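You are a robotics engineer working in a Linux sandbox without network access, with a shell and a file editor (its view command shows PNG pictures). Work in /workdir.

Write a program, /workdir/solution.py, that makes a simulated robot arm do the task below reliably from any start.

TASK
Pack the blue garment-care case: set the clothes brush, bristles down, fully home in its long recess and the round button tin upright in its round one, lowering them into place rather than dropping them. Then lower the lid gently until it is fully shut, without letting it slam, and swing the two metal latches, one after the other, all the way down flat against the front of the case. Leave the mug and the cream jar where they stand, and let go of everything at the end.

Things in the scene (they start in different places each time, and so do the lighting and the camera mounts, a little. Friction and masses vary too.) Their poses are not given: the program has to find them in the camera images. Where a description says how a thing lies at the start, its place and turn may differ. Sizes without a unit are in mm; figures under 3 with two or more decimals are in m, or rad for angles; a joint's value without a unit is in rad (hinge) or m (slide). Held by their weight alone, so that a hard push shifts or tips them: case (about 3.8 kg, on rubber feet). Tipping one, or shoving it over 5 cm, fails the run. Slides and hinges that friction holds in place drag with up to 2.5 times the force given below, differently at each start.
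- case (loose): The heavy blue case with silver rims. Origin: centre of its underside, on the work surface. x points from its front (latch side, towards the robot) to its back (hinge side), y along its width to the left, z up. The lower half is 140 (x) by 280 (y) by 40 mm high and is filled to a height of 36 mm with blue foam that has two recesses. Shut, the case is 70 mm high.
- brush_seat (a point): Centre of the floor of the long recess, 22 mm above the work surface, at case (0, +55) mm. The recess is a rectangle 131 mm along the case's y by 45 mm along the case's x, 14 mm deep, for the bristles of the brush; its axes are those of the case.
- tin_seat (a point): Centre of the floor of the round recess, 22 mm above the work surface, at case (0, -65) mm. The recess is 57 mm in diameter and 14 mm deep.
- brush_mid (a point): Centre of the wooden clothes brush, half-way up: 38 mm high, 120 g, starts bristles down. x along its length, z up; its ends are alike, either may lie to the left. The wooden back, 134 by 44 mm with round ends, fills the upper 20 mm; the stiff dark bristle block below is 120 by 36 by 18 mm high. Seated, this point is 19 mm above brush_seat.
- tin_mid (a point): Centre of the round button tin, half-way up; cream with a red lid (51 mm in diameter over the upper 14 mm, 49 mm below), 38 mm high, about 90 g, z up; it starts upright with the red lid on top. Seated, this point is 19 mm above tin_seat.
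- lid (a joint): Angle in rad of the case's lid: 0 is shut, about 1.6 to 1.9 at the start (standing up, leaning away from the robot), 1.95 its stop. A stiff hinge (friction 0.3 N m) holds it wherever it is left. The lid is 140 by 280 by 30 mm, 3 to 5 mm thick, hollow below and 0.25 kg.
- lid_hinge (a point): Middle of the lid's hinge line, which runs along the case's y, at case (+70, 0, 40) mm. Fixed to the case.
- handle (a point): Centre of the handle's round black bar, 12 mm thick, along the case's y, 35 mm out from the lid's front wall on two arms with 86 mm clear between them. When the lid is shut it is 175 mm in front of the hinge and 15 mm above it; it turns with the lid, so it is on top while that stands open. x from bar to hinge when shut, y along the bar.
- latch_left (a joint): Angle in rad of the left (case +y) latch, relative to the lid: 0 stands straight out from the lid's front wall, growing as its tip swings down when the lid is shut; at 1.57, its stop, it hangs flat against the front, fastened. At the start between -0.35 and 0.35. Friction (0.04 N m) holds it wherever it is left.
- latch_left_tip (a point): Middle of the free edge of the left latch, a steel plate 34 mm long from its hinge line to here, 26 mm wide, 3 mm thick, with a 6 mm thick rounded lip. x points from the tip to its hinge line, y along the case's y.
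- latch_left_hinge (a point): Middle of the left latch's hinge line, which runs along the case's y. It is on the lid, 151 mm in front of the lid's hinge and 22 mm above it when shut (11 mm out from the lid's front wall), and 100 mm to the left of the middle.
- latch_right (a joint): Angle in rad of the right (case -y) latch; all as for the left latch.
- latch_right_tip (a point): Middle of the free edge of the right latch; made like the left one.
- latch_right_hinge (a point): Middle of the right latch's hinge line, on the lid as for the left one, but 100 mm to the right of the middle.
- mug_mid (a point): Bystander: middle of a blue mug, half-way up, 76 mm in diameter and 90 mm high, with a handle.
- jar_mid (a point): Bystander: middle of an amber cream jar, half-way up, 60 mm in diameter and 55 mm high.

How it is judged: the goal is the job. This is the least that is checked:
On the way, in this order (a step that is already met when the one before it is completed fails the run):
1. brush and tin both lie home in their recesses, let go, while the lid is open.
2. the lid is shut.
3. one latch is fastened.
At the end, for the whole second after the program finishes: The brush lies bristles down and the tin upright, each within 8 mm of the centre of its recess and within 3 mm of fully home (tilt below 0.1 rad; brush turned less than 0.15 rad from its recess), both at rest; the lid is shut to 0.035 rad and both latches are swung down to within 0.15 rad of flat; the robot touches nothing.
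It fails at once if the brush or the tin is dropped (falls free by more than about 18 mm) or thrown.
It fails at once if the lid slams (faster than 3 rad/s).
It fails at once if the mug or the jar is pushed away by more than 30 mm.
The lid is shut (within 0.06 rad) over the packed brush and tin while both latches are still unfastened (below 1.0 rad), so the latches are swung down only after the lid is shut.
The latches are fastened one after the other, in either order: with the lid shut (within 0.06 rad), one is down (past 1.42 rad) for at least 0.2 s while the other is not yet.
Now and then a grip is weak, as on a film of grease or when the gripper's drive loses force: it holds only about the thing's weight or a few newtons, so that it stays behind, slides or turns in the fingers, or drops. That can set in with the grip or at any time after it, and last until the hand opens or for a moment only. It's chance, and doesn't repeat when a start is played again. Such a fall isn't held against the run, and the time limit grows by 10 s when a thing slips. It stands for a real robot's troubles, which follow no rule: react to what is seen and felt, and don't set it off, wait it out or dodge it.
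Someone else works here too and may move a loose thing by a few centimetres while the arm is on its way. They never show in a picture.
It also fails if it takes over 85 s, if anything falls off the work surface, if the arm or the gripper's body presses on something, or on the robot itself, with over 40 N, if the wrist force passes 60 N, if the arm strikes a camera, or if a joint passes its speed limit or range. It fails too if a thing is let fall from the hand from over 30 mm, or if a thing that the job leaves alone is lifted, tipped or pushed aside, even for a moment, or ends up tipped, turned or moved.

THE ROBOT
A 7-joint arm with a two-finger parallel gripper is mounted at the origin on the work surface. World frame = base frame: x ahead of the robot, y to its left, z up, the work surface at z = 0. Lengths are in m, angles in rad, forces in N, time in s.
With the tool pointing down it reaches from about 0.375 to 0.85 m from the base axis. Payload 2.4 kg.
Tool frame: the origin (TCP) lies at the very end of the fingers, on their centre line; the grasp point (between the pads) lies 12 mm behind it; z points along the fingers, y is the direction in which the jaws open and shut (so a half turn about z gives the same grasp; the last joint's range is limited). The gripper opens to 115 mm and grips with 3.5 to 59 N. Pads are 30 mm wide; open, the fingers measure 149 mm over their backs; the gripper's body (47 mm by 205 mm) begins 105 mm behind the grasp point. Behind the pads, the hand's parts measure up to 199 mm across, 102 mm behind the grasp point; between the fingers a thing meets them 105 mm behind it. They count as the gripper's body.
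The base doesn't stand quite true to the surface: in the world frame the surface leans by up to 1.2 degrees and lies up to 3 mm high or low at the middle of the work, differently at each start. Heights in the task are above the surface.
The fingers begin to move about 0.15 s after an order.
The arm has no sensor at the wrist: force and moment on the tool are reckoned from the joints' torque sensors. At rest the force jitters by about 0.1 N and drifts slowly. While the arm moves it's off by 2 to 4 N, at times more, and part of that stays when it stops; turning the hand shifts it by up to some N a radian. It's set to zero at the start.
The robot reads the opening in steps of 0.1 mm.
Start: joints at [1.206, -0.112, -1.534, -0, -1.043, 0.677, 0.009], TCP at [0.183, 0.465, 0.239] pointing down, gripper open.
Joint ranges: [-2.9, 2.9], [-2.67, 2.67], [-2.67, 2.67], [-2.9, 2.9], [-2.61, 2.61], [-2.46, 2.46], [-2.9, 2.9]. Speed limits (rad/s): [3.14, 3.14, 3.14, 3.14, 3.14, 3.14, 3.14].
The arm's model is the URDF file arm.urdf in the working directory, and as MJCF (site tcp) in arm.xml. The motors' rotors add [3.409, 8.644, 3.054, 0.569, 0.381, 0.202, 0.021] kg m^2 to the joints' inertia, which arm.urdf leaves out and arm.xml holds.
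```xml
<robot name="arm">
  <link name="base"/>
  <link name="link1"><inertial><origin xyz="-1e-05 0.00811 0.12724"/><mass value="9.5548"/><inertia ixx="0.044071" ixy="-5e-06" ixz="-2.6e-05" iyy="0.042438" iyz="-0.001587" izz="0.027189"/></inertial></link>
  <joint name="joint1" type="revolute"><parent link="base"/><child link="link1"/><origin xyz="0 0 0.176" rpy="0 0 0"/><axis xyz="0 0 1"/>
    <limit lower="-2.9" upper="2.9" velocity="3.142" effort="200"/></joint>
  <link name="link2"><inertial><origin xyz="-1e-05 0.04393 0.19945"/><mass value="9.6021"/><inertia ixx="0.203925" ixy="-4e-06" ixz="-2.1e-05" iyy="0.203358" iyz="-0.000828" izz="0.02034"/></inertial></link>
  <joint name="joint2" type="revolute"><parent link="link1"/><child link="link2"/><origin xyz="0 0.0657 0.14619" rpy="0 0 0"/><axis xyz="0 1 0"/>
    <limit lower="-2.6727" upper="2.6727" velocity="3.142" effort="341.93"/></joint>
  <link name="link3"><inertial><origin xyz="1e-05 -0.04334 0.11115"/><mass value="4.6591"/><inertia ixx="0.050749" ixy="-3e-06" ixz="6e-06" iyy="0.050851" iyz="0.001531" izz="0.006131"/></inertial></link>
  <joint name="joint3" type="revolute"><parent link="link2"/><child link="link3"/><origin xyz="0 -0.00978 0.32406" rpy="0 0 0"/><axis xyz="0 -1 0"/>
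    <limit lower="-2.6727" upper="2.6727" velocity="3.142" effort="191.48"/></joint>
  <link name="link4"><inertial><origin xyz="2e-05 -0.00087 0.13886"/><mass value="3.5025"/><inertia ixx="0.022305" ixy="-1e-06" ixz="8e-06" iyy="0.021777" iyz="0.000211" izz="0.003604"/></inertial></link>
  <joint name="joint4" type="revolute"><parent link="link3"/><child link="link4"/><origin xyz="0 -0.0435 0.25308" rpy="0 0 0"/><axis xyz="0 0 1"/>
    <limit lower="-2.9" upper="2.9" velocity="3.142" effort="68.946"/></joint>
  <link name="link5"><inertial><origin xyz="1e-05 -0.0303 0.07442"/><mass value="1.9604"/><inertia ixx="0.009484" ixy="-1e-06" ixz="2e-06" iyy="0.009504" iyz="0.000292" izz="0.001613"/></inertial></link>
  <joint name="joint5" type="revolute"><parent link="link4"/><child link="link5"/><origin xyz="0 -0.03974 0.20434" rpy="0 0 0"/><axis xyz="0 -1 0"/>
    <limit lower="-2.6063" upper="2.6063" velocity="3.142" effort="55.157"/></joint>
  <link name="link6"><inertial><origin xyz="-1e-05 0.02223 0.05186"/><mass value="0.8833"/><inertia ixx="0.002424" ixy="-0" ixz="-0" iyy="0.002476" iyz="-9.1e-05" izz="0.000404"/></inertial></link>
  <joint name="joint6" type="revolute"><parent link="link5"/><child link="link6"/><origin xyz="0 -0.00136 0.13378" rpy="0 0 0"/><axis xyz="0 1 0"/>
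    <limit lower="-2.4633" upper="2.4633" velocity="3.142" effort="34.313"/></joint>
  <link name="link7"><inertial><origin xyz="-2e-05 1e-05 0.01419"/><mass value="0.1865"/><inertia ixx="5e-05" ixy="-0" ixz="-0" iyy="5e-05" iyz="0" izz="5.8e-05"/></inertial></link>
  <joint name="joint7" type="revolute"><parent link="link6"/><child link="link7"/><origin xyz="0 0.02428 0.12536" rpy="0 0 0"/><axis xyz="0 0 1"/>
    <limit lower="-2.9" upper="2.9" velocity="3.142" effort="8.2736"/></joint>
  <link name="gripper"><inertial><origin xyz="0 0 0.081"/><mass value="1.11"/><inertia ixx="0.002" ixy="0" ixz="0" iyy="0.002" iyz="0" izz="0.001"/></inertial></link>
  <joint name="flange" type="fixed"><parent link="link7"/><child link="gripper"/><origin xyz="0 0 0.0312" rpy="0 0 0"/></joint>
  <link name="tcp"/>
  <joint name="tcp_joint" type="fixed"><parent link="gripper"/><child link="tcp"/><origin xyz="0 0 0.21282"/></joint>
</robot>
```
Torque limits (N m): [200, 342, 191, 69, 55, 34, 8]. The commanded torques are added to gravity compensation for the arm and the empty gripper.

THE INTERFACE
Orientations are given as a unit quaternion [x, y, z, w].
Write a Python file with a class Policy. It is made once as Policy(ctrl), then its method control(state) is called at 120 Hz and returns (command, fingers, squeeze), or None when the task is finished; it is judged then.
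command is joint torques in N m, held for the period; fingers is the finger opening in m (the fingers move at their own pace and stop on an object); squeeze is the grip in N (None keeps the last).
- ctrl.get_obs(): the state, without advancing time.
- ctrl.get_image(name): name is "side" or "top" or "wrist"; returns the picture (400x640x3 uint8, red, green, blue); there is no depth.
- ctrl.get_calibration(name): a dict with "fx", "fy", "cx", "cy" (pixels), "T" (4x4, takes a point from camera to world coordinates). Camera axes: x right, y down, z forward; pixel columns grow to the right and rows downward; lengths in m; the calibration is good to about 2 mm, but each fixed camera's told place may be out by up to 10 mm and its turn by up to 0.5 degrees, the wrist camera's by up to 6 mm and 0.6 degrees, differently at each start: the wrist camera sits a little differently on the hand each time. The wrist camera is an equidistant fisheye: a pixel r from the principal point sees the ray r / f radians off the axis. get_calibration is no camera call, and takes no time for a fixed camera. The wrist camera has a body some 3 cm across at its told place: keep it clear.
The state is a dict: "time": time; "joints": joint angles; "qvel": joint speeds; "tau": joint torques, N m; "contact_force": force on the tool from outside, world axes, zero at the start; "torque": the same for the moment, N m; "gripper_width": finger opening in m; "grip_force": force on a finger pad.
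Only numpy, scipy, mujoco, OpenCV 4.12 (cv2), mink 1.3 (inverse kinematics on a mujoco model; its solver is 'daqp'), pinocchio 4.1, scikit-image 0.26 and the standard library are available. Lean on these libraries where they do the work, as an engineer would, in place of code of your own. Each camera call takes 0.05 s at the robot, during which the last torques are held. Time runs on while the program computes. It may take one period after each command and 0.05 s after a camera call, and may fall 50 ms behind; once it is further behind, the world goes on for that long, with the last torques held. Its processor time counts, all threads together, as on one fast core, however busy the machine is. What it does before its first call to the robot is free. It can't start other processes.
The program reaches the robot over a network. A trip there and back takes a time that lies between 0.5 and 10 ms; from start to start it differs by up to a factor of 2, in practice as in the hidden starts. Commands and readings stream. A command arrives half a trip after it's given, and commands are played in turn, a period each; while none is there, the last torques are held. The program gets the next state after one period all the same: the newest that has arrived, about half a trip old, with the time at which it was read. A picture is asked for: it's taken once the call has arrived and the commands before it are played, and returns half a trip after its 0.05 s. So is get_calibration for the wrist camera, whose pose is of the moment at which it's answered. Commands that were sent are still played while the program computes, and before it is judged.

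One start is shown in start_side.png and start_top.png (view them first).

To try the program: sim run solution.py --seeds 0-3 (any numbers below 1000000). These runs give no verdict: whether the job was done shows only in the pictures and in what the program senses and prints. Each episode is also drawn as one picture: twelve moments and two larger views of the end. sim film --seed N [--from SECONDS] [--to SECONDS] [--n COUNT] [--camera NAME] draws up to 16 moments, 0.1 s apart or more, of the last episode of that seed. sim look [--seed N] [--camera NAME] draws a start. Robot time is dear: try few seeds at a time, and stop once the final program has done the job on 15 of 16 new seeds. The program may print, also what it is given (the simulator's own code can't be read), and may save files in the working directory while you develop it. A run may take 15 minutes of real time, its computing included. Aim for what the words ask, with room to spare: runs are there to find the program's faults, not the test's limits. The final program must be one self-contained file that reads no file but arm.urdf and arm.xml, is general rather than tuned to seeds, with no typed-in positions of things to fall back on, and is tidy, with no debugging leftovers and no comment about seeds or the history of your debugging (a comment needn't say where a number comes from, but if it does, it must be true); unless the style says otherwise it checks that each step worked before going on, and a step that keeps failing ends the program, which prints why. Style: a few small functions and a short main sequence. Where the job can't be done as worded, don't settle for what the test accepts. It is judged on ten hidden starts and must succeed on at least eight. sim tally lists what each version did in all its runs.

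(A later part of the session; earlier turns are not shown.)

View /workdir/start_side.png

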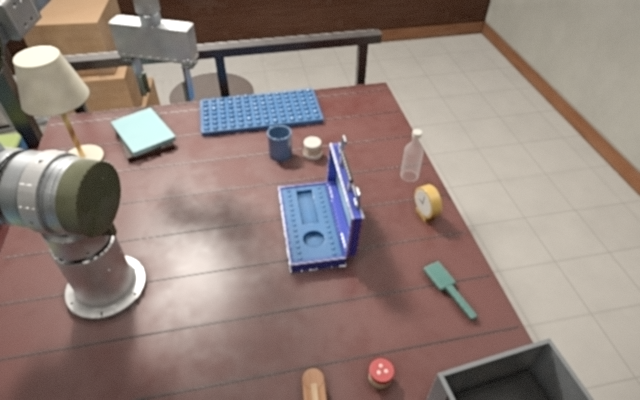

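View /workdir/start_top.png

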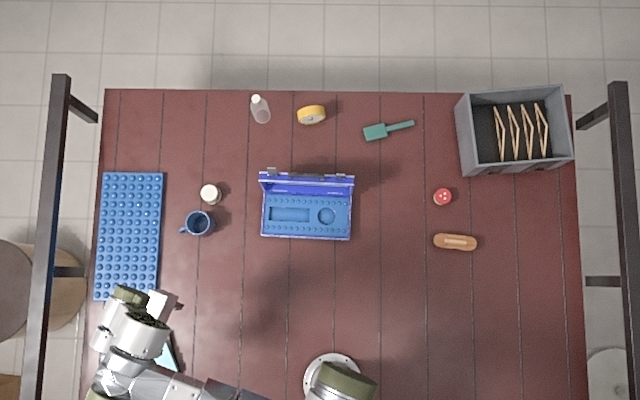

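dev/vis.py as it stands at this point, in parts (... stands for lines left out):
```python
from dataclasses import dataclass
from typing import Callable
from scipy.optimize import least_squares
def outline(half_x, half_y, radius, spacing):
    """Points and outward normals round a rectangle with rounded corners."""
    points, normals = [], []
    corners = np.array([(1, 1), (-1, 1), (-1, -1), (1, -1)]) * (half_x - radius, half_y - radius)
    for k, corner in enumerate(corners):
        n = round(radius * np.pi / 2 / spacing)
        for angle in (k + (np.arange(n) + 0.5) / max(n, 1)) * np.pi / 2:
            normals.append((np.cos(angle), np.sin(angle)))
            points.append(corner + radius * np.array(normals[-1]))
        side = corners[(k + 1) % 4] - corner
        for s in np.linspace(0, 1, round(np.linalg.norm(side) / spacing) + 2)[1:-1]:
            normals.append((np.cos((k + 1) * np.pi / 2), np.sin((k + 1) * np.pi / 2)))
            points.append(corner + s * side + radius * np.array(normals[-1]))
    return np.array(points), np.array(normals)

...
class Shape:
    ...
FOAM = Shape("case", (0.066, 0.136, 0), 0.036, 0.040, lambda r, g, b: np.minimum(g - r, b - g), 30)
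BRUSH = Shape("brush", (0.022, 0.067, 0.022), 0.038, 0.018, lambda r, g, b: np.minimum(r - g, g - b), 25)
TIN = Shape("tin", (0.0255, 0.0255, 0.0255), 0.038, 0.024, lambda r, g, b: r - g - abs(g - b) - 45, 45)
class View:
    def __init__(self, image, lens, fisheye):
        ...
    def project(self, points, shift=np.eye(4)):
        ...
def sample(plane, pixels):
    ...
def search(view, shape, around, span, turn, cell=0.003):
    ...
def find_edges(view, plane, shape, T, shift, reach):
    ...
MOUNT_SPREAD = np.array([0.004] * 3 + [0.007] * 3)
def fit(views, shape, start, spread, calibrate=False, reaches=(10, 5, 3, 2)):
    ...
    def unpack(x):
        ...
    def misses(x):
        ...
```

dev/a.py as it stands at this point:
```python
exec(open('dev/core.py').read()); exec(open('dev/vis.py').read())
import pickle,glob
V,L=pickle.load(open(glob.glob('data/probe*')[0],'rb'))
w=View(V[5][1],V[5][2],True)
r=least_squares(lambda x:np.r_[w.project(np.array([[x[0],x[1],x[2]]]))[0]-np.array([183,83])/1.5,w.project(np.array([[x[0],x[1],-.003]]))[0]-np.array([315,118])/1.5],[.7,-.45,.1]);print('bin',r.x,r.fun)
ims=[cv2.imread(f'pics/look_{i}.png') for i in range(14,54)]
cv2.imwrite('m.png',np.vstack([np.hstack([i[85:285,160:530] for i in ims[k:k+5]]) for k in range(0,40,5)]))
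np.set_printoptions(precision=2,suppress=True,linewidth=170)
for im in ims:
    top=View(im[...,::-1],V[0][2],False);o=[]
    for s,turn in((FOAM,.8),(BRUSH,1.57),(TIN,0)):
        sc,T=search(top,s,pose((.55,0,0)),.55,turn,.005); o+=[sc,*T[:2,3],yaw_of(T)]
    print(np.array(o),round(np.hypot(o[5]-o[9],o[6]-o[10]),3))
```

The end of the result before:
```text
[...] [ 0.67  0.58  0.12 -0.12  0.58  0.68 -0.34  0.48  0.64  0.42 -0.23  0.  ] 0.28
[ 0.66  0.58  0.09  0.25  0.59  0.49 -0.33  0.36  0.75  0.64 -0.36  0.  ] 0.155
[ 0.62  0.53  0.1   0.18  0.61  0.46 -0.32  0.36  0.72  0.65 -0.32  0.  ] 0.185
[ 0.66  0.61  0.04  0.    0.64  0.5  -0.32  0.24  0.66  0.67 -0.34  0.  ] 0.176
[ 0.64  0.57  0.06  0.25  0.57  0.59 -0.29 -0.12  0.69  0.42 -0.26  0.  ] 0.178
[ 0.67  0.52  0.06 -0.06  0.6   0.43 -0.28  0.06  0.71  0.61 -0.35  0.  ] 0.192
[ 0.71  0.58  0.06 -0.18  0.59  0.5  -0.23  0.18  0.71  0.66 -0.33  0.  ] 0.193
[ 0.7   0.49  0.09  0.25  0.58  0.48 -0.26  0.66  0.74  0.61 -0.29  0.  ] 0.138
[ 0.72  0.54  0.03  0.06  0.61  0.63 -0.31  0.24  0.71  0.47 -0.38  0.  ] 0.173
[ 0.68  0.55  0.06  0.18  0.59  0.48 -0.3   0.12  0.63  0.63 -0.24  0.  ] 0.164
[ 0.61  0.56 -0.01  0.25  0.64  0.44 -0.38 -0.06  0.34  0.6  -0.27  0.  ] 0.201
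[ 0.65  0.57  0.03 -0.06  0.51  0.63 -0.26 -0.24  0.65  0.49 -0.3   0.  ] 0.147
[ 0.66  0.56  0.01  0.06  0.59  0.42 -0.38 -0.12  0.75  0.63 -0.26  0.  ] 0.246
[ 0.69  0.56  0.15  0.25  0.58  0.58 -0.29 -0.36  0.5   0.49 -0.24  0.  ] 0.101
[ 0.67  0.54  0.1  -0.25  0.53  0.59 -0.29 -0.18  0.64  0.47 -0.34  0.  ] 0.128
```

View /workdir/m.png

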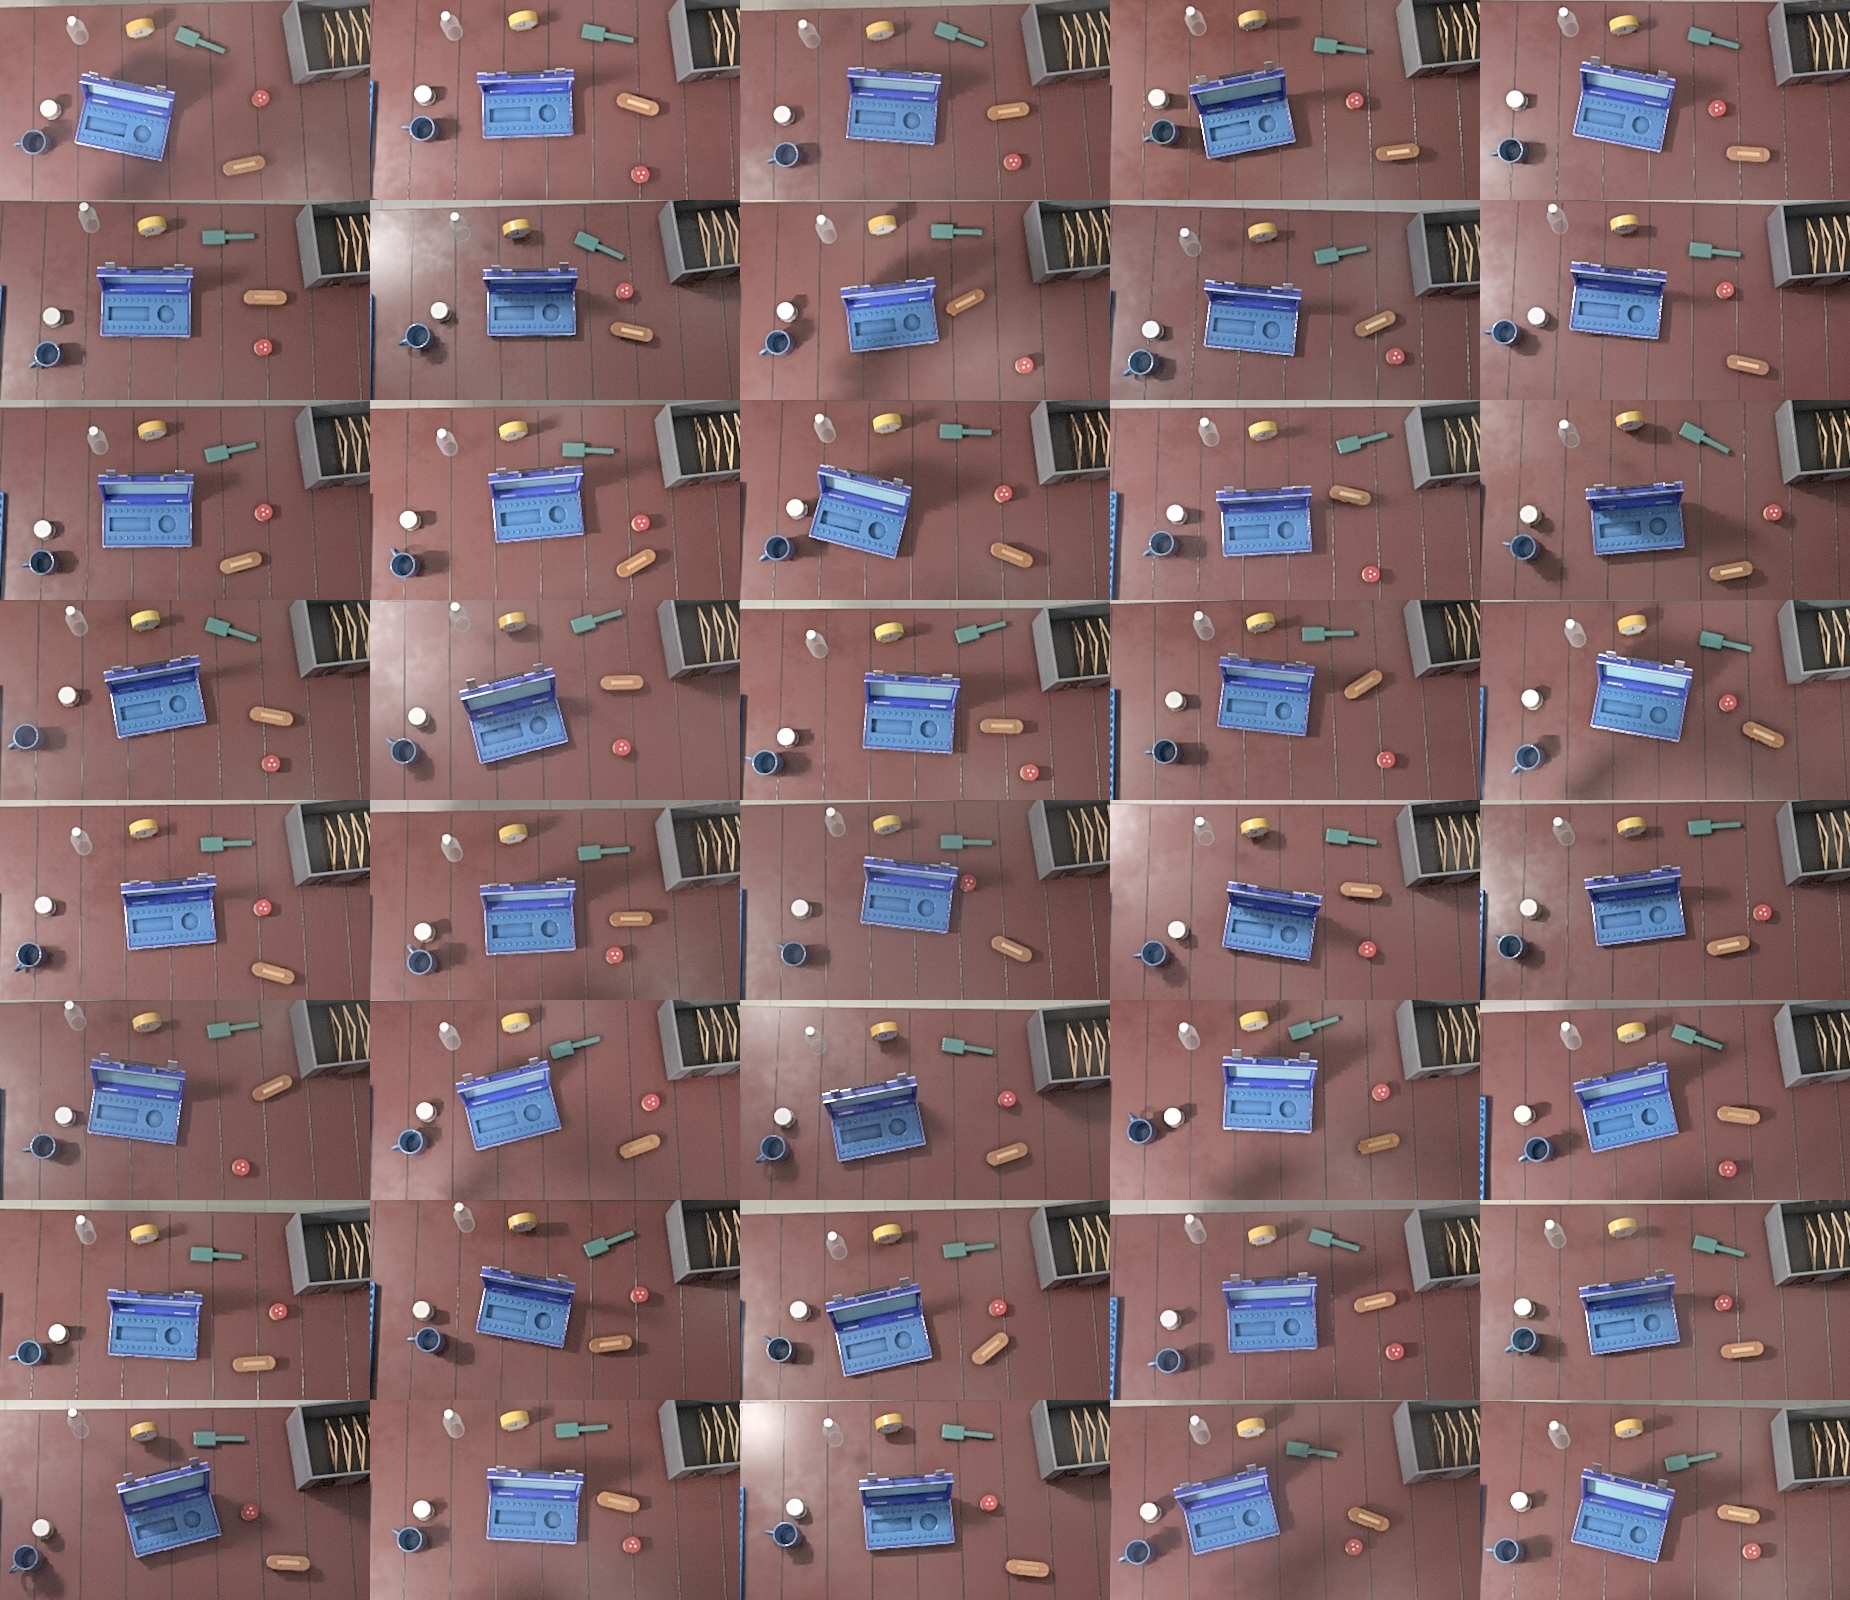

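```bash
cd /workdir; cat > solution.py <<'E'
"""Packs the garment-care case, shuts its lid and fastens its two latches.

The top camera finds things roughly; the wrist camera, calibrated on the case at the start,
measures them just before each contact. Steps are generators that yield once a control period.
Poses are 4x4 matrices, and a thing's origin is the centre of its underside.
"""
from dataclasses import dataclass
from typing import Callable

import cv2
import mink
import mujoco
import numpy as np
from scipy.optimize import least_squares
from scipy.spatial.transform import Rotation

cv2.setNumThreads(1)
DT = 1 / 120
RIGHT = -np.pi / 2  # heading of the wrist camera that puts the jaws along the x axis


class Failure(Exception):
    """A step could not be done."""


# ---------------------------------------------------------------- geometry

def pose(position=(0, 0, 0), rotvec=(0, 0, 0)):
    T = np.eye(4)
    T[:3, :3] = cv2.Rodrigues(np.array(rotvec, float))[0]
    T[:3, 3] = position
    return T


def apply(T, points):
    return np.asarray(points) @ T[:3, :3].T + T[:3, 3]


def relative(A, B):
    """Pose B in the frame A."""
    return np.linalg.solve(A, B)


def yaw_of(T):
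    return np.arctan2(T[1, 0], T[0, 0])


def raised(T, height):
    return pose((0, 0, height)) @ T


def hand(position, side=RIGHT, lean=0.0):
    """Tool pointing down, its camera towards the heading `side`, its tip leaning towards +x."""
    return pose(position, (0, -lean, 0)) @ pose(rotvec=(0, 0, side)) @ pose(rotvec=(0, np.pi, 0))


def ease(s):
    s = np.clip(s, 0, 1)
    return s**3 * (10 - 15 * s + 6 * s * s)


# ---------------------------------------------------------------- arm

class Arm:
    """Follows tool paths with differential inverse kinematics and computed torque."""

    BANDWIDTH = np.array([24, 24, 24, 30, 30, 34, 45.0])
    DRY_FRICTION = np.array([7.5, 13.0, 7.8, 2.0, 1.7, 1.2, 0.27])
    VISCOUS_FRICTION = np.array([5.0, 12.0, 7.0, 1.5, 0.8, 0.6, 0.2])
    POSTURE = np.array([0, -0.1, -1.5, 0, -1.05, 0.7, 0])

    def __init__(self, ctrl):
        self.model = mujoco.MjModel.from_xml_path("arm.xml")
        self.data = mujoco.MjData(self.model)
        self.ik = mink.Configuration(self.model)
        self.tool_task = mink.FrameTask("tcp", "site", position_cost=1.0, orientation_cost=0.3)
        self.posture_task = mink.PostureTask(self.model, [0, 2e-3, 2e-3, 0, 2e-3, 2e-3, 0], gain=0.02)
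        self.posture_task.set_target(self.POSTURE)
        self.limits = [mink.ConfigurationLimit(self.model, min_distance_from_limits=0.05)]
        self.state = ctrl.get_obs()
        self.ik.update(np.array(self.state["joints"]))
        self.speed, self.accel, self.integral = np.zeros((3, 7))
        self.force = np.zeros(3)
        self.goal = self.tcp()
        self.fingers, self.squeeze = 0.115, 35.0

    def sense(self, state):
        self.state = state
        self.force = self.force + 0.3 * (state["contact_force"] - self.force)

    @property
    def width(self):
        return self.state["gripper_width"]

    def tcp(self):
        self.data.qpos[:] = self.state["joints"]
        mujoco.mj_kinematics(self.model, self.data)
        T = pose(self.data.site_xpos[0])
        T[:3, :3] = self.data.site_xmat[0].reshape(3, 3)
        return T

    def aim(self, T):
        self.goal = T
        self.tool_task.set_target(mink.SE3.from_matrix(T))
        v = mink.solve_ik(self.ik, [self.tool_task, self.posture_task], DT, "daqp", damping=1e-8,
                          limits=self.limits)
        v /= max(1.0, np.abs(v).max() / 2.5)
        self.ik.integrate_inplace(v, DT)
        self.accel, self.speed = np.clip((v - self.speed) / DT, -15, 15), v

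    def torques(self):
        model, data, w = self.model, self.data, self.BANDWIDTH
        data.qpos[:] = self.state["joints"]
        mujoco.mj_fwdPosition(model, data)
        # The state is about two periods older than the moment at which the command acts.
        error = self.ik.q - 2 * DT * self.speed - self.state["joints"]
        speed_error = self.speed - 1.5 * DT * self.accel - self.state["qvel"]
        spring, drive = np.zeros(7), np.zeros(7)
        mujoco.mj_mulM(model, data, spring, w**2 * error)
        mujoco.mj_mulM(model, data, drive, self.accel + 1.6 * w * speed_error)
        self.integral = np.clip(self.integral + 4 * DT * spring, -0.6 * self.DRY_FRICTION, 0.6 * self.DRY_FRICTION)
        friction = self.DRY_FRICTION * np.tanh(self.speed / 0.008) + self.VISCOUS_FRICTION * self.speed
        return spring + drive + self.integral + friction

    def wait(self, seconds):
        self.speed, self.accel = np.zeros((2, 7))
        for _ in range(round(seconds / DT)):
            yield

    def follow(self, path, seconds, stop=None, braking=0.1):
        """Track path(t); brake along it and return False if stop() comes true."""
        t, rate = 0.0, 1.0
        while t < seconds and rate > 0:
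            if rate < 1 or (stop and stop()):
                rate = max(0.0, rate - DT / braking)
            t = min(seconds, t + rate * DT)
            self.aim(path(t))
            yield
        return rate == 1

    def move(self, *poses, pace=1.0, stop=None):
        """Straight moves through the poses, with the corners slightly rounded."""
        origin, legs, start, end = self.goal, [], 0.0, 0.0
        for A, B in zip((origin, *poses), poses):
            step = B[:3, 3] - A[:3, 3]
            turn = Rotation.from_matrix(B[:3, :3] @ A[:3, :3].T).as_rotvec()
            length, angle = np.linalg.norm(step), np.linalg.norm(turn)
            seconds = max(0.15, 2 * np.sqrt(length), length / 0.32, 0.9 * np.sqrt(angle), angle / 1.1) / pace
            if legs:
                start = end - 0.3 * min(seconds, legs[-1][1])
            end = start + seconds
            legs.append((start, seconds, step, turn))

        def path(t):
            T = origin.copy()
            for start, seconds, step, turn in legs:
                s = ease((t - start) / seconds)
                T[:3, :3] = cv2.Rodrigues(s * turn)[0] @ T[:3, :3]
                T[:3, 3] += s * step
            return T

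        return (yield from self.follow(path, end, stop))

    def feels(self, limit):
        """A test for whether the force has changed by `limit` from what it is now."""
        before = self.force
        return lambda: np.linalg.norm(self.force - before) > limit

    def press(self, direction, distance, limit, speed=0.014, free=None):
        """Creep along `direction` until `limit` newtons more than `free` resist; True if they did."""
        origin, free = self.goal, self.force if free is None else free
        arrived = yield from self.follow(lambda t: pose(direction * speed * t) @ origin, distance / speed,
                                         lambda: (free - self.force) @ direction > limit, braking=DT)
        yield from self.wait(0.03)
        slack = (self.tcp()[:3, 3] - self.goal[:3, 3]) @ direction
        yield from self.move(pose(slack * direction) @ self.goal)
        return not arrived

    def grip(self, opening):
        """Order an opening and wait for the fingers to come to rest."""
        self.fingers = opening
        yield from self.wait(0.25)
        for _ in range(20):
            before = self.width
            yield from self.wait(0.08)
            if abs(self.width - before) < 0.0004:
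                break


# ---------------------------------------------------------------- vision

@dataclass
class Shape:
    """A coloured, flat-topped outline: a rectangle with rounded corners."""

    name: str
    size: tuple  # half width along x, half length along y, corner radius
    top: float  # height of the outline
    flank: float  # height of the outline where the camera sees it from outside
    colour: Callable  # red, green, blue -> score that is positive on the shape
    contrast: float  # score that counts as the full colour


def foam_blue(r, g, b):
    return np.minimum(g - r, b - g)


def shell_blue(r, g, b):
    return b - g - np.abs(g - r)


def wood(r, g, b):
    return np.minimum(np.minimum(r - g, g - b), 2 * (r - g) - (g - b))


def tin_red(r, g, b):
    return 0.68 * r - g - np.abs(g - b)


FOAM = Shape("case", (0.065, 0.135, 0), 0.036, 0.040, foam_blue, 30)
LID = Shape("shut lid", (0.070, 0.140, 0), 0.070, 0.045, shell_blue, 40)
BRUSH = Shape("brush", (0.022, 0.067, 0.022), 0.038, 0.018, wood, 25)
TIN = Shape("tin", (0.0247, 0.0247, 0.0247), 0.038, 0.024, tin_red, 30)

# How far a pose may be from its first guess: x, y, z in m, then turns about them in rad.
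MOUNT_SPREAD = (0.003, 0.003, 0.003, 0.006, 0.006, 0.006)
CASE_SPREAD = (0.02, 0.02, 0.003, 0.01, 0.01, 0.1)
SLID_SPREAD = (0.02, 0.02, 0.0002, 0.001, 0.001, 0.1)
STANDING_SPREAD = (0.02, 0.02, 0.003, 0.005, 0.005, 0.2)
FALLEN_SPREAD = (0.02, 0.02, 0.02, 0.2, 0.1, 0.2)
HELD_SPREAD = (0.002, 0.01, 0.006, 0.1, 0.01, 0.03)


class View:
    """A picture, with the lens and pose of the camera that took it."""

    def __init__(self, image, lens, fisheye):
        self.rgb = cv2.split(image.astype(np.float32))
        self.focal = np.array([lens["fx"], lens["fy"]])
        self.centre = np.array([lens["cx"], lens["cy"]])
        self.T, self.fisheye = np.array(lens["T"]), fisheye

    def project(self, points, shift=np.eye(4)):
        T = self.T @ shift
        p = (points - T[:3, 3]) @ T[:3, :3]
        off_axis = np.hypot(p[:, 0], p[:, 1]) + 1e-9
        scale = np.arctan2(off_axis, p[:, 2]) / off_axis if self.fisheye else 1 / p[:, 2]
        return self.centre + self.focal * p[:, :2] * scale[:, None]


def sample(plane, pixels):
    return cv2.remap(plane, pixels.astype(np.float32), None, cv2.INTER_LINEAR, borderMode=cv2.BORDER_REPLICATE)


def search(view, shape, around, span, turn, cell=0.003):
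    """Best match of the shape within `span` and `turn` of a pose: (score up to 1, pose)."""
    hx, hy, radius = shape.size
    ring = 0.012
    k = int((np.hypot(hx, hy) + ring) / cell)
    n = int(span / cell) + k
    axis = np.arange(-n, n + 1) * cell
    grid = np.stack(np.meshgrid(axis, axis, [shape.top], indexing="ij"), -1)[:, :, 0]
    pixels = view.project(apply(around, grid.reshape(-1, 3))).reshape(len(axis), -1, 2)
    flat = sample(np.clip(shape.colour(*view.rgb) / shape.contrast, 0, 1), pixels)
    patch = grid[n - k:n + k + 1, n - k:n + k + 1, :2]
    matches = []
    for yaw in np.linspace(-turn, turn, 2 * round(turn / 0.06) + 1) if hx != hy else [0]:
        q = np.abs(patch @ pose(rotvec=(0, 0, yaw))[:2, :2]) - (hx - radius, hy - radius)
        distance = np.linalg.norm(np.maximum(q, 0), axis=-1) + np.minimum(q.max(-1), 0) - radius
        inside, outside = (distance < 0) & (distance > -2 * ring), (distance > 0) & (distance < ring)
        template = (inside / inside.sum() - outside / outside.sum()).astype(np.float32)
        _, score, _, (j, i) = cv2.minMaxLoc(cv2.matchTemplate(flat, template, cv2.TM_CCORR))
        matches.append((score, axis[i + k], axis[j + k], yaw))
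    score, x, y, yaw = max(matches)
    return score, around @ pose((x, y, 0), (0, 0, yaw))


def outline(half_x, half_y, radius):
    """Points and outward normals round a rectangle with rounded corners."""
    spacing, points, angles = half_y / 16, [], []
    corners = np.array([(1, 1), (-1, 1), (-1, -1), (1, -1)]) * (half_x - radius, half_y - radius)
    for k, corner in enumerate(corners):
        side = corners[(k + 1) % 4] - corner
        for s in np.linspace(0, 1, round(radius * np.pi / 2 / spacing), endpoint=False):
            points.append(corner)
            angles.append((k + s) * np.pi / 2)
        for s in np.linspace(0, 1, round(np.linalg.norm(side) / spacing) + 2)[1:-1]:
            points.append(corner + s * side)
            angles.append((k + 1) * np.pi / 2)
    normals = np.c_[np.cos(angles), np.sin(angles)]
    return points + radius * normals, normals


def find_edges(view, plane, shape, T, shift, reach):
    """Where the colour ends within `reach` pixels of the outline: model points, pixels, normals."""
    xy, normals = outline(*shape.size)
    eye = relative(T, view.T)[:2, 3]
    z = np.where(((eye - xy) * normals).sum(1) > 0, shape.flank, shape.top)
    points = np.c_[xy, z]
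    pixels = view.project(apply(T, points), shift)
    along = view.project(apply(T, np.c_[xy + 1e-3 * normals[:, ::-1] * (-1, 1), z]), shift) - pixels
    across = along[:, ::-1] * (-1, 1) / np.linalg.norm(along, axis=1, keepdims=True)
    steps = np.arange(-reach - 1.5, reach + 1.6, 0.5)
    profile = sample(plane, pixels[:, None] + steps[:, None] * across[:, None])
    fall = profile[:, :-4] - profile[:, 4:]
    k = fall[:, 1:-1].argmax(1) + 1
    before, peak, after = (fall[np.arange(len(k)), k + i] for i in (-1, 0, 1))
    good = (peak > 0.2 * shape.contrast) & (peak >= before) & (peak >= after)
    offset = steps[k + 2] + 0.25 * (after - before) / np.maximum(2 * peak - before - after, 1e-6)
    return points[good], (pixels + offset[:, None] * across)[good], across[good]


def fit(views, shape, guess, spread, calibrate=False, reaches=(10, 6, 3, 2)):
    """Fit the outline to the views: (share of it seen, pose, correction of the camera's mount)."""
    spread = np.r_[spread, MOUNT_SPREAD if calibrate else ()]
    planes = [cv2.GaussianBlur(np.maximum(shape.colour(*v.rgb), 0), (0, 0), 0.7) for v in views]

    def unpack(x):
        x = x * spread
        return guess @ pose(x[:3], x[3:6]), pose(x[6:9], x[9:]) if calibrate else np.eye(4)

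    def misses(x):
        T, shift = unpack(x)
        return np.concatenate([((view.project(apply(T, points), shift) - pixels) * normals).sum(1)
                               for view, (points, pixels, normals) in zip(views, edges)])

    x = np.zeros(len(spread))
    for reach in reaches:
        edges = [find_edges(v, plane, shape, *unpack(x), reach) for v, plane in zip(views, planes)]
        weight = 1 / np.hypot(1, misses(x) / (0.3 * reach))
        x = least_squares(lambda x: np.r_[weight * misses(x), x], x, method="lm", max_nfev=30).x
    seen = (np.abs(misses(x)) < 1.2).sum() / (len(views) * len(outline(*shape.size)[0]))
    return seen, *unpack(x)


def measure(view, shape, guess, spread, span=0.06, turn=0.2):
    """The shape's pose near a guess, or None if it isn't seen there."""
    score, rough = search(view, shape, guess, span, turn)
    seen, T, _ = fit([view], shape, rough, spread)
    return T if score > 0.2 and seen > 0.4 else None


# ---------------------------------------------------------------- the job

SEATS = {"brush": pose((0, 0.055, 0.022)), "tin": pose((0, -0.065, 0.022))}
GRASP = hand((0, 0, 0.023))  # the tool in the frame of a held thing
CARRY_HEIGHT = 0.054  # of a held thing's underside, to clear the case's rim
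HINGE = np.array([0.070, 0, 0.040])
LID_WIDE = 1.905  # leaves room for the gripper's body above the recesses
LATCH_HINGE_X = -0.081
FINGER = 0.015  # from the tool's axis to the back of a shut finger, at its tip
TRIES = 4


def on_lid(angle, out, up):
    """In the case's frame, the point of the lid that lies `out` from the hinge and `up` when shut."""
    return apply(pose(HINGE, (0, angle, 0)), (-out, 0, up))


def closing_pose(angle):
    """The upright, shut fingers touching the lid from behind: at its handle, its edge, then its top."""
    x, _, z = on_lid(min(angle, np.pi / 2), 0.120, 0.030)
    x = max(x, on_lid(angle, 0.140, 0.030)[0], on_lid(angle, 0.175, 0.015)[0] + 0.006)
    return hand((x + FINGER, 0, z))


class Policy:
    def __init__(self, ctrl):
        self.ctrl = ctrl
        self.arm = Arm(ctrl)
        self.mount = np.eye(4)  # correction of the wrist camera's told pose
        self.case = None
        self.steps = self.main()

    def control(self, state):
        self.arm.sense(state)
        try:
            next(self.steps)
        except StopIteration:
            return None
        except Failure as why:
            print(f"Gave up at {state['time']:.1f} s: {why}")
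            return None
        return self.arm.torques(), self.arm.fingers, self.arm.squeeze

    def main(self):
        top = View(self.ctrl.get_image("top"), self.ctrl.get_calibration("top"), fisheye=False)
        self.case, brush, tin = (self.spot(top, shape) for shape in (FOAM, BRUSH, TIN))
        yield from self.retry(self.survey, "the case could not be measured")
        yield from self.retry(self.open_wide, "the lid would not open far enough")
        yield from self.pack(BRUSH, brush)
        yield from self.pack(TIN, tin)
        yield from self.retry(self.shut_lid, "the lid would not shut")
        yield from self.retry(lambda: self.fasten(+0.100), "the left latch would not go down")
        yield from self.retry(lambda: self.fasten(-0.100), "the right latch would not go down")
        yield from self.arm.wait(0.2)
        print("The case is packed, shut and latched.")

    def retry(self, step, complaint):
        for _ in range(TRIES):
            if (yield from step()):
                return
            print(f"{self.arm.state['time']:.1f} s: {complaint}")
        raise Failure(complaint)

    def at(self, *position, **attitude):
        """A tool pose given in the case's frame."""
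        return self.case @ hand(position, **attitude)

    def tip(self):
        """The fingertips' position in the case's frame."""
        return relative(self.case, self.arm.tcp())[:3, 3]

    def spot(self, view, shape):
        """Rough pose of a thing anywhere within the arm's reach."""
        score, T = search(view, shape, pose((0.4, 0, 0)), 0.45, np.pi / 2 if shape is BRUSH else 0.8, cell=0.005)
        if score < 0.15:
            raise Failure(f"the {shape.name} is nowhere to be seen")
        return T

    def look(self):
        yield from self.arm.wait(0.12)
        view = View(self.ctrl.get_image("wrist"), self.ctrl.get_calibration("wrist"), fisheye=True)
        view.T = view.T @ self.mount
        return view

    def track_case(self, view, shape=FOAM):
        """Follow the case if it has been moved; True if it was seen."""
        T = measure(view, shape, self.case, SLID_SPREAD)
        if T is not None:
            self.case = T
        return T is not None

    def survey(self):
        """Measure the case and the wrist camera's mount together, from three sides."""
        views, self.mount = [], np.eye(4)
        for position, side, lean in (((-0.07, -0.05, 0.18), -RIGHT, -0.25), ((-0.04, 0, 0.17), 0, 0.25),
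                                     ((-0.04, 0.06, 0.16), RIGHT, 0.2)):
            yield from self.arm.move(self.at(*position, side=side, lean=lean))
            views.append((yield from self.look()))
        _, rough = search(views[1], FOAM, self.case, 0.06, 0.2)
        seen, self.case, self.mount = fit(views, FOAM, rough, CASE_SPREAD, True, (16, 10, 6, 3, 2, 2))
        return seen > 0.7

    def open_wide(self):
        """Push the lid back by its upper rim, to just short of its stop."""
        arm = self.arm
        arm.fingers = 0.0
        yield from arm.move(self.at(0.02, 0.04, 0.155))
        yield from arm.grip(0.0)
        if not self.track_case((yield from self.look())):
            return False
        x = on_lid(LID_WIDE, 0.140, 0)[0] - FINGER - 0.001
        yield from arm.move(self.at(x, 0.02, 0.155), pace=0.35, stop=arm.feels(11))
        done = self.tip()[0] > x - 0.004
        yield from arm.move(self.at(0, 0.02, 0.155))
        return done

    def beside_case(self, T):
        """Way points, at T's height, from the recesses' line round the lid to the tool pose T."""
        x, y, z = relative(self.case, T)[:3, 3]
        if y > -0.16:
            return []
        clear = min(y, -0.225) if x > 0 else y
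        corner = [self.at(min(x, 0) / 2, max(clear, -0.225), z)]
        return corner + [pose(self.case[:3, 1] * (clear - y)) @ T] if clear < y else corner

    def pack(self, shape, guess):
        """Bring a thing home, picking it up afresh if it slips or ends up badly seated."""
        spread = STANDING_SPREAD
        for _ in range(TRIES + 1):
            T = yield from self.approach(shape, guess, spread)
            if self.is_home(shape, T):
                return
            if (yield from self.pick(shape, T)) and (yield from self.carry(shape)):
                yield from self.lower(shape)
            guess, spread = (yield from self.let_go(shape)), FALLEN_SPREAD
        raise Failure(f"the {shape.name} would not go home")

    def is_home(self, shape, T):
        error = relative(self.case @ SEATS[shape.name], T)
        centre = apply(error, (0, 0, 0.019)) - (0, 0, 0.019)
        return (np.hypot(*centre[:2]) < 0.0075 and centre[2] < 0.005 and error[2, 2] > np.cos(0.1)
                and (shape is TIN or abs(error[0, 1]) < 0.12))

    def grasp_pose(self, shape, T):
        """Jaws across the brush, or along the case's x axis for the tin; pitched as the thing lies."""
        local = relative(self.case, T)
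        yaw = 0 if shape is TIN else (yaw_of(local) + np.pi / 2) % np.pi - np.pi / 2
        up = pose(rotvec=(0, 0, -yaw))[:3, :3] @ local[:3, 2]
        pitch = np.arctan2(-up[1], up[2])
        attitude = pose(rotvec=(0, 0, yaw)) @ pose(rotvec=(pitch if abs(pitch) > 0.1 else 0, 0, 0))
        return self.case @ pose(apply(local, GRASP[:3, 3])) @ attitude @ hand((0, 0, 0))

    def approach(self, shape, guess, spread):
        """Hover over a thing until it is seen where the hand expects it; returns its pose."""
        arm, height = self.arm, 0.075
        arm.fingers = 2 * shape.size[0] + 0.032
        hover = raised(self.grasp_pose(shape, guess), height)
        route = self.beside_case(hover) if self.tip()[1] > -0.16 else []
        yield from arm.move(*route, hover)
        for _ in range(2 * TRIES):
            view = yield from self.look()
            T = measure(view, shape, guess, spread, span=0.09, turn=np.pi / 2 if height > 0.05 else 0.5)
            if T is None:
                height = 0.13
            elif self.is_home(shape, T) or (height < 0.05 and np.linalg.norm(T[:2, 3] - guess[:2, 3]) < 0.006):
                return T
            else:
                guess, height = pose(T[:3, 3] - guess[:3, 3]) @ guess @ pose(rotvec=(0, 0, yaw_of(relative(guess, T)))), 0.035
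            yield from arm.move(raised(self.grasp_pose(shape, guess), height))
        raise Failure(f"the {shape.name} was not found standing upright")

    def holds(self, shape):
        return abs(self.arm.width - 2 * shape.size[0]) < 0.012

    def pick(self, shape, T):
        arm = self.arm
        if not (yield from arm.move(self.grasp_pose(shape, T), pace=0.55, stop=arm.feels(10))):
            return False
        yield from arm.grip(0.0)
        return self.holds(shape)

    def carry(self, shape):
        """Carry the held thing to just above its recess; stops as soon as it leaves the fingers."""
        x, y, z = self.tip()
        height = CARRY_HEIGHT + GRASP[2, 3]
        lifted = raised(self.arm.goal, max(height - z, 0.015))
        above = self.at(0, SEATS[shape.name][1, 3], height)
        return (yield from self.arm.move(lifted, *self.beside_case(lifted)[::-1], above, pace=0.6,
                                         stop=lambda: not self.holds(shape)))

    def lower(self, shape):
        """Line the held thing up with its recess by sight, and lower it until it bears on the floor."""
        arm = self.arm
        view = yield from self.look()
        self.track_case(view)
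        tool = arm.tcp()
        nominal = tool @ np.linalg.inv(GRASP)
        held = measure(view, shape, nominal, HELD_SPREAD, span=0.03, turn=0)
        held = nominal if held is None else held
        pitch = Rotation.from_matrix(relative(nominal, held)[:3, :3]).as_rotvec()[0]
        middle = apply(relative(nominal, held), (0, 0, 0.03))
        held = nominal @ pose(middle, (pitch if abs(pitch) > 0.08 else 0, 0, 0)) @ pose((0, 0, -0.03))
        seated = self.case @ SEATS[shape.name] @ relative(held, tool)
        yield from arm.move(raised(seated, 0.024), pace=0.5)
        yield from arm.wait(0.1)
        free = arm.force
        if (yield from arm.move(raised(seated, 0.006), pace=0.4, stop=arm.feels(7))):
            yield from arm.press(-self.case[:3, 2], 0.012, 6, free=free)

    def let_go(self, shape):
        """Open the hand and rise; returns the pose at which the thing is to be expected."""
        arm = self.arm
        local = relative(self.case, arm.goal @ np.linalg.inv(GRASP))
        x, y = local[:2, 3]
        z = 0.025 if abs(x) < 0.07 and abs(y) < 0.14 else 0.0
        yield from arm.grip(2 * shape.size[0] + 0.022)
        yield from arm.move(raised(arm.goal, 0.04))
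        return self.case @ pose((x, y, z), (0, 0, yaw_of(local)))

    def shut_lid(self):
        """Guide the lid down from behind with the fingers, press it home and see that it is shut."""
        arm = self.arm
        arm.fingers = 0.0
        x, y, _ = self.tip()
        yield from arm.move(self.at(x, y, 0.16), self.at(-0.02, 0.03, 0.245))
        self.track_case((yield from self.look()))
        first, last = 1.99, 0.07
        behind = self.case @ closing_pose(first)
        yield from arm.move(raised(behind, 0.085), behind, stop=arm.feels(14))
        yield from arm.wait(0.1)
        free, seconds = arm.force, 4.5
        swung = yield from arm.follow(lambda t: self.case @ closing_pose(first + (last - first) * ease(t / seconds)),
                                      seconds, stop=arm.feels(22))
        if swung:
            yield from arm.press(-self.case[:3, 2], 0.018, 12, free=free)
        height = self.tip()[2] - LID.top
        yield from arm.move(raised(arm.goal, 0.03), self.at(-0.12, 0.08, 0.15))
        if not swung or abs(height) > 0.007:
            return False
        self.case = raised(self.case, height)
        return self.track_case((yield from self.look()), LID)

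    def fasten(self, y):
        """Stroke a latch down with the fingers, then push it flat; True if it stops where it should."""
        arm, lean = self.arm, 0.12
        x = LATCH_HINGE_X - FINGER
        yield from arm.move(self.at(x - 0.020, y, 0.088, lean=lean))
        yield from arm.wait(0.1)
        free, flat = arm.force, False
        if (yield from arm.move(self.at(x - 0.020, y, 0.023, lean=lean), self.at(x - 0.009, y, 0.023, lean=lean),
                                pace=0.35, stop=arm.feels(18))):
            stopped = yield from arm.press(self.case[:3, 0], 0.012, 8, speed=0.010, free=free)
            flat = stopped and abs(self.tip()[0] - (x - 0.003)) < 0.004
        z = self.tip()[2]
        yield from arm.move(self.at(x - 0.042, y, z, lean=lean), self.at(x - 0.042, y, 0.095, lean=lean))
        return flat
E
cat > dev/hook.py <<'E'

# ---- dev hooks
import pickle,os
np.set_printoptions(precision=1,suppress=True,linewidth=190)
def pp(T): return None if T is None else np.r_[T[:3,3]*1e3,Rotation.from_matrix(T[:3,:3]).as_rotvec()*57.3]
_P=Policy; _fit=fit; _search=search; G={}
def search(*a,**k):
    r=_search(*a,**k); G['sc']=r[0]; return r
def fit(views,shape,guess,spread,*a,**k):
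    r=_fit(views,shape,guess,spread,*a,**k); p=G['p']
    ref=p.case
    if spread is HELD_SPREAD: ref=p.arm.tcp()@np.linalg.inv(GRASP)
    print(f"  {p.arm.state['time']:5.1f} v{len(p.views)-1} {shape.name} sc {G['sc']:.2f} seen {r[0]:.2f}",'HELD' if spread is HELD_SPREAD else '',pp(relative(ref,r[1])),*((pp(r[1]),pp(r[2])) if len(views)>1 else ()))
    p.fits.append((len(p.views)-1,shape.name,guess,spread,r))
    return r
_press=Arm.press
def press(s,*a,**k):
    r=yield from _press(s,*a,**k); print(f"  {s.state['time']:5.1f} press",r,G['p'].tip()*1e3,s.force-k['free'],'w',round(s.width*1e3,1)); return r
Arm.press=press
class Policy(_P):
    def __init__(s,c):
        s.views=[];s.log=[];s.fits=[];G['p']=s; super().__init__(c)
    def look(s):
        v=yield from super().look()
        s.views.append(dict(im=cv2.merge(v.rgb).astype(np.uint8),T=v.T.copy(),mount=s.mount,f=v.focal,c=v.centre,tcp=s.arm.tcp(),case=s.case,t=s.arm.state['time'])); return v
    def control(s,st):
        try: r=super().control(st)
        except Exception:
            import traceback; traceback.print_exc(); r=None
        if r is None:
            fn=f"data/r_{os.urandom(3).hex()}.pkl"; pickle.dump((s.views,s.log,s.fits),open(fn,'wb')); print(fn)
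        else: s.log.append((st,s.arm.goal,s.arm.tcp(),s.case,r[0]))
        return r
E
cat > dev/go.sh <<'E'
cd /workdir; cat solution.py dev/hook.py $2 > dev/run.py; sim run dev/run.py --seeds $1
E
cat > dev/a.py <<'E'
import sys; sys.path.insert(0,'.')
from solution import *
import pickle,glob
V,L=pickle.load(open(glob.glob('data/probe*')[0],'rb'))
np.set_printoptions(precision=2,suppress=True,linewidth=170)
for i in range(14,54):
    top=View(cv2.imread(f'pics/look_{i}.png')[...,::-1],V[0][2],False);o=[]
    for s,turn in((FOAM,.8),(BRUSH,1.57),(TIN,0)):
        sc,T=search(top,s,pose((.4,0,0)),.45,turn,.005); o+=[sc,*T[:2,3],yaw_of(T)]
    print(np.array(o))
E
python dev/a.py
```

```text
[ 0.64  0.54  0.15 -0.18  0.61  0.43 -0.24  0.24  0.51  0.65 -0.3   0.  ]
[ 0.65  0.58  0.04  0.    0.51  0.62 -0.32 -0.24  0.52  0.4  -0.33  0.  ]
[ 0.73  0.57  0.06  0.    0.56  0.6  -0.32  0.18  0.53  0.44 -0.34  0.  ]
[ 0.63  0.54  0.1   0.18  0.56  0.47 -0.38  0.18  0.48  0.64 -0.25  0.  ]
[ 0.61  0.56  0.1  -0.18  0.61  0.46 -0.32 -0.06  0.47  0.61 -0.23  0.  ]
[ 0.7   0.58  0.08  0.    0.53  0.65 -0.32  0.06  0.57  0.49 -0.3   0.  ]
[ 0.74  0.59  0.03  0.    0.61  0.54 -0.3  -0.18  0.42  0.67 -0.28  0.  ]
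[ 0.63  0.55  0.06  0.12  0.61  0.63 -0.18  0.48  0.39  0.43 -0.38  0.  ]
[ 0.59  0.54  0.09  0.    0.62  0.56 -0.31  0.42  0.36  0.46 -0.38  0.  ]
[ 0.63  0.59  0.11  0.    0.61  0.43 -0.32 -0.18  0.47  0.68 -0.25  0.  ]
[ 0.72  0.55  0.07  0.    0.61  0.43 -0.23  0.24  0.5   0.6  -0.31  0.  ]
[ 0.64  0.58  0.01  0.12  0.54  0.43 -0.31  0.54  0.54  0.57 -0.34  0.  ]
[ 0.62  0.55  0.17 -0.25  0.56  0.46 -0.33 -0.36  0.51  0.67 -0.31  0.  ]
[ 0.71  0.53  0.04  0.    0.61  0.66 -0.23 -0.24  0.55  0.4  -0.29  0.  ]
[ 0.59  0.54  0.04  0.12  0.59  0.41 -0.27  0.18  0.49  0.6  -0.41  0.  ]
[ 0.57  0.6   0.04  0.18  0.54  0.58 -0.33 -0.18  0.46  0.44 -0.33  0.  ]
[ 0.61  0.53  0.07  0.25  0.56  0.7  -0.27  0.06  0.52  0.48 -0.27  0.  ]
[ 0.68  0.54  0.01  0.    0.57  0.55 -0.3  -0.06  0.51  0.41 -0.39  0.  ]
[ 0.6   0.6   0.05  0.    0.57  0.69 -0.28  0.6   0.55  0.45 -0.35  0.  ]
[ 0.52  0.59  0.04 -0.18  0.55  0.53 -0.37 -0.42  0.48  0.63 -0.26  0.  ]
[ 0.65  0.56  0.    0.12  0.61  0.4  -0.34 -0.24  0.51  0.61 -0.3   0.  ]
[ 0.69  0.54  0.04  0.    0.58  0.58 -0.29  0.06  0.5   0.46 -0.24  0.  ]
[ 0.68  0.61  0.01 -0.12  0.58  0.48 -0.33 -0.42  0.3   0.69 -0.2   0.  ]
[ 0.66  0.53  0.04 -0.12  0.6   0.67 -0.27 -0.06  0.53  0.48 -0.29  0.  ]
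[ 0.65  0.57  0.04  0.12  0.59  0.49 -0.26  0.24  0.52  0.6  -0.37  0.  ]
[ 0.63  0.58  0.12 -0.12  0.58  0.68 -0.34  0.48  0.49  0.42 -0.24  0.  ]
[ 0.63  0.58  0.09  0.25  0.59  0.49 -0.33  0.36  0.5   0.64 -0.36  0.  ]
[ 0.61  0.53  0.1   0.18  0.61  0.46 -0.32  0.36  0.49  0.65 -0.32  0.  ]
[ 0.71  0.6   0.04  0.    0.64  0.49 -0.32  0.24  0.42  0.67 -0.34  0.  ]
[ 0.6   0.56  0.06  0.25  0.57  0.59 -0.29 -0.12  0.52  0.42 -0.26  0.  ]
[ 0.71  0.52  0.05  0.    0.6   0.43 -0.28  0.06  0.51  0.6  -0.36  0.  ]
[ 0.69  0.58  0.06 -0.18  0.59  0.49 -0.23  0.18  0.53  0.66 -0.33  0.  ]
[ 0.67  0.49  0.09  0.25  0.58  0.48 -0.26  0.66  0.52  0.61 -0.29  0.  ]
[ 0.73  0.54  0.03  0.    0.61  0.63 -0.31  0.24  0.51  0.47 -0.38  0.  ]
[ 0.66  0.55  0.06  0.18  0.59  0.48 -0.3   0.12  0.48  0.63 -0.24  0.  ]
[ 0.6   0.55 -0.01  0.25  0.64  0.44 -0.38 -0.06  0.39  0.6  -0.26  0.  ]
[ 0.7   0.57  0.03  0.    0.51  0.63 -0.26 -0.24  0.45  0.49 -0.3   0.  ]
[ 0.65  0.55  0.01  0.06  0.59  0.42 -0.38 -0.12  0.5   0.63 -0.26  0.  ]
[ 0.67  0.56  0.15  0.25  0.58  0.58 -0.29 -0.36  0.39  0.49 -0.24  0.  ]
[ 0.64  0.53  0.1  -0.25  0.53  0.59 -0.29 -0.18  0.43  0.47 -0.34  0.  ]
```

```bash
cd /workdir; python - <<'E'
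s=open('solution.py').read()
s=s.replace("""        inside, outside = (distance < 0) & (distance > -2 * ring), (distance > 0) & (distance < ring)
""","""        core, body, halo = (np.clip(0.5 + (d - distance) / cell, 0, 1) for d in (-2 * ring, 0, ring))
        inside, outside = body - core, halo - body
""")
open('solution.py','w').write(s)
E
bash dev/go.sh 2
```

```text
seed 2: ran (70.46 s, 0.47 s of it while the program computed)
  peaks (forces smoothed over 0.04 s; joint_speed as a share of its limit): {'wrist_N': 35.09, 'joint_speed': 0.73}; upsets: ['brush was moved 19 mm at 9.8 s']
  printed:
        5.1 v2 case sc 0.67 seen 0.90  [-11.8  -4.1  -2.4   0.4   0.1  -1.3] [542.7  78.1  -2.4   0.5   0.  -11.8] [-1.6 -4.3 -1.7  0.3  0.  -0.1]
        6.6 v3 case sc 0.65 seen 0.85  [-0.7  0.3  0.   0.   0.   0.1]
       10.7 v4 brush sc 0.68 seen 1.00  [ 157.6 -338.2    0.4   -0.5   -0.2   -9.6]
       11.3 v5 brush sc 0.70 seen 1.00  [ 157.8 -337.5   -0.5   -0.5   -0.1   -9.7]
       16.0 v6 case sc 0.49 seen 0.60  [  0.7 -44.8   0.    0.   -0.   -0. ]
       16.0 v6 brush sc 0.87 seen 0.84 HELD [ 0.7  2.3 -4.1  2.5  0.   0.2]
       19.0 v7 brush sc 0.90 seen 1.00  [ 1.1 62.8 24.1 -5.3 -0.4 -0.2]
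       19.6 v8 brush sc 0.93 seen 1.00  [ 0.1 61.4 26.9 -6.4  0.4 -0.3]
       23.1 v9 brush sc 0.93 seen 1.00  [-2.1 65.4 23.6 -5.2  0.2 -0.7]
       23.7 v10 brush sc 0.93 seen 1.00  [-1.5 63.7 27.  -6.   0.1 -0.6]
       26.0 v11 case sc 0.52 seen 0.63  [ 0.1 45.4 -0.   0.   0.   0. ]
       26.0 v11 brush sc 0.91 seen 0.77 HELD [ 0.7 -1.   2.  -1.7  0.1  0.2]
       28.3 press True [ 0.1 55.2 44.1] [0.  0.1 9.3] w 43.8
       29.8 v12 brush sc 0.91 seen 1.00  [-0.8 56.7 16.8  5.2  3.3  0.3]
       30.4 v13 brush sc 0.91 seen 1.00  [-1.5 55.2 18.1  3.5  2.6  0.1]
       32.1 v14 tin sc 0.78 seen 0.79  [ -32.  -318.2    4.5   -0.4   -0.1   11.5]
       32.6 v15 tin sc 0.74 seen 0.68  [ -32.3 -318.9    4.3   -0.4   -0.    11.2]
       36.7 v16 case sc 0.34 seen 0.43  [ 0.3  0.6  0.  -0.  -0.  -0.1]
       36.7 v16 tin sc 0.58 seen 0.85 HELD [  1.2   3.3 -15.8 -10.3   0.1  -0.1]
       39.3 press False [ -1.2 -74.6  54.3] [-0.3  1.7  5. ] w 49.7
       40.8 v17 tin sc 0.74 seen 1.00  [  0.6 -61.5  13.1   7.2  -2.5  -4.2]
       41.4 v18 tin sc 0.73 seen 0.97  [ -1.  -67.6  10.1  -8.6  -1.7  -3.4]
       41.8 v19 tin sc 0.68 seen 0.98  [ -1.3 -67.7  10.1  -9.2  -0.4  -2.5]
       43.8 v20 tin sc 0.75 seen 0.99  [ -0.  -57.9  10.7  11.2  -0.5  -3.1]
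       44.5 v21 tin sc 0.72 seen 0.97  [ -1.3 -68.4  10.5  -9.3  -1.3  -1.8]
       44.9 v22 tin sc 0.67 seen 0.97  [  1.2 -66.5  10.4  -8.7  -2.6  -0.8]
       47.0 v23 tin sc 0.76 seen 1.00  [  0.9 -58.2  10.6  11.1  -2.1  -1.8]
       47.6 v24 tin sc 0.73 seen 1.00  [ -1.2 -64.3  14.7   4.6  -1.3  -2.9]
       48.9 v25 case sc 0.66 seen 0.85  [-1.1 -1.4  0.   0.  -0.   0.2]
       55.6 press True [-33.1  -0.2  72.2] [-5.2 -0.5 14.6] w 0.5
       56.6 v26 shut lid sc 0.77 seen 0.50  [-0.9 -1.7 -0.   0.  -0.  -0.2]
       60.4 press True [-97.3  99.   23.2] [-5.2  1.  -3.2] w 0.5
    64.2 s: the right latch would not go down
       67.8 press True [ -96.7 -100.7   23.5] [-4.4  2.5 -2. ] w 0.5
    The case is packed, shut and latched.
    data/r_5cbd8f.pkl
seed 2 drawn, picture: /workdir/pics/film_7_2.png
1 run
```

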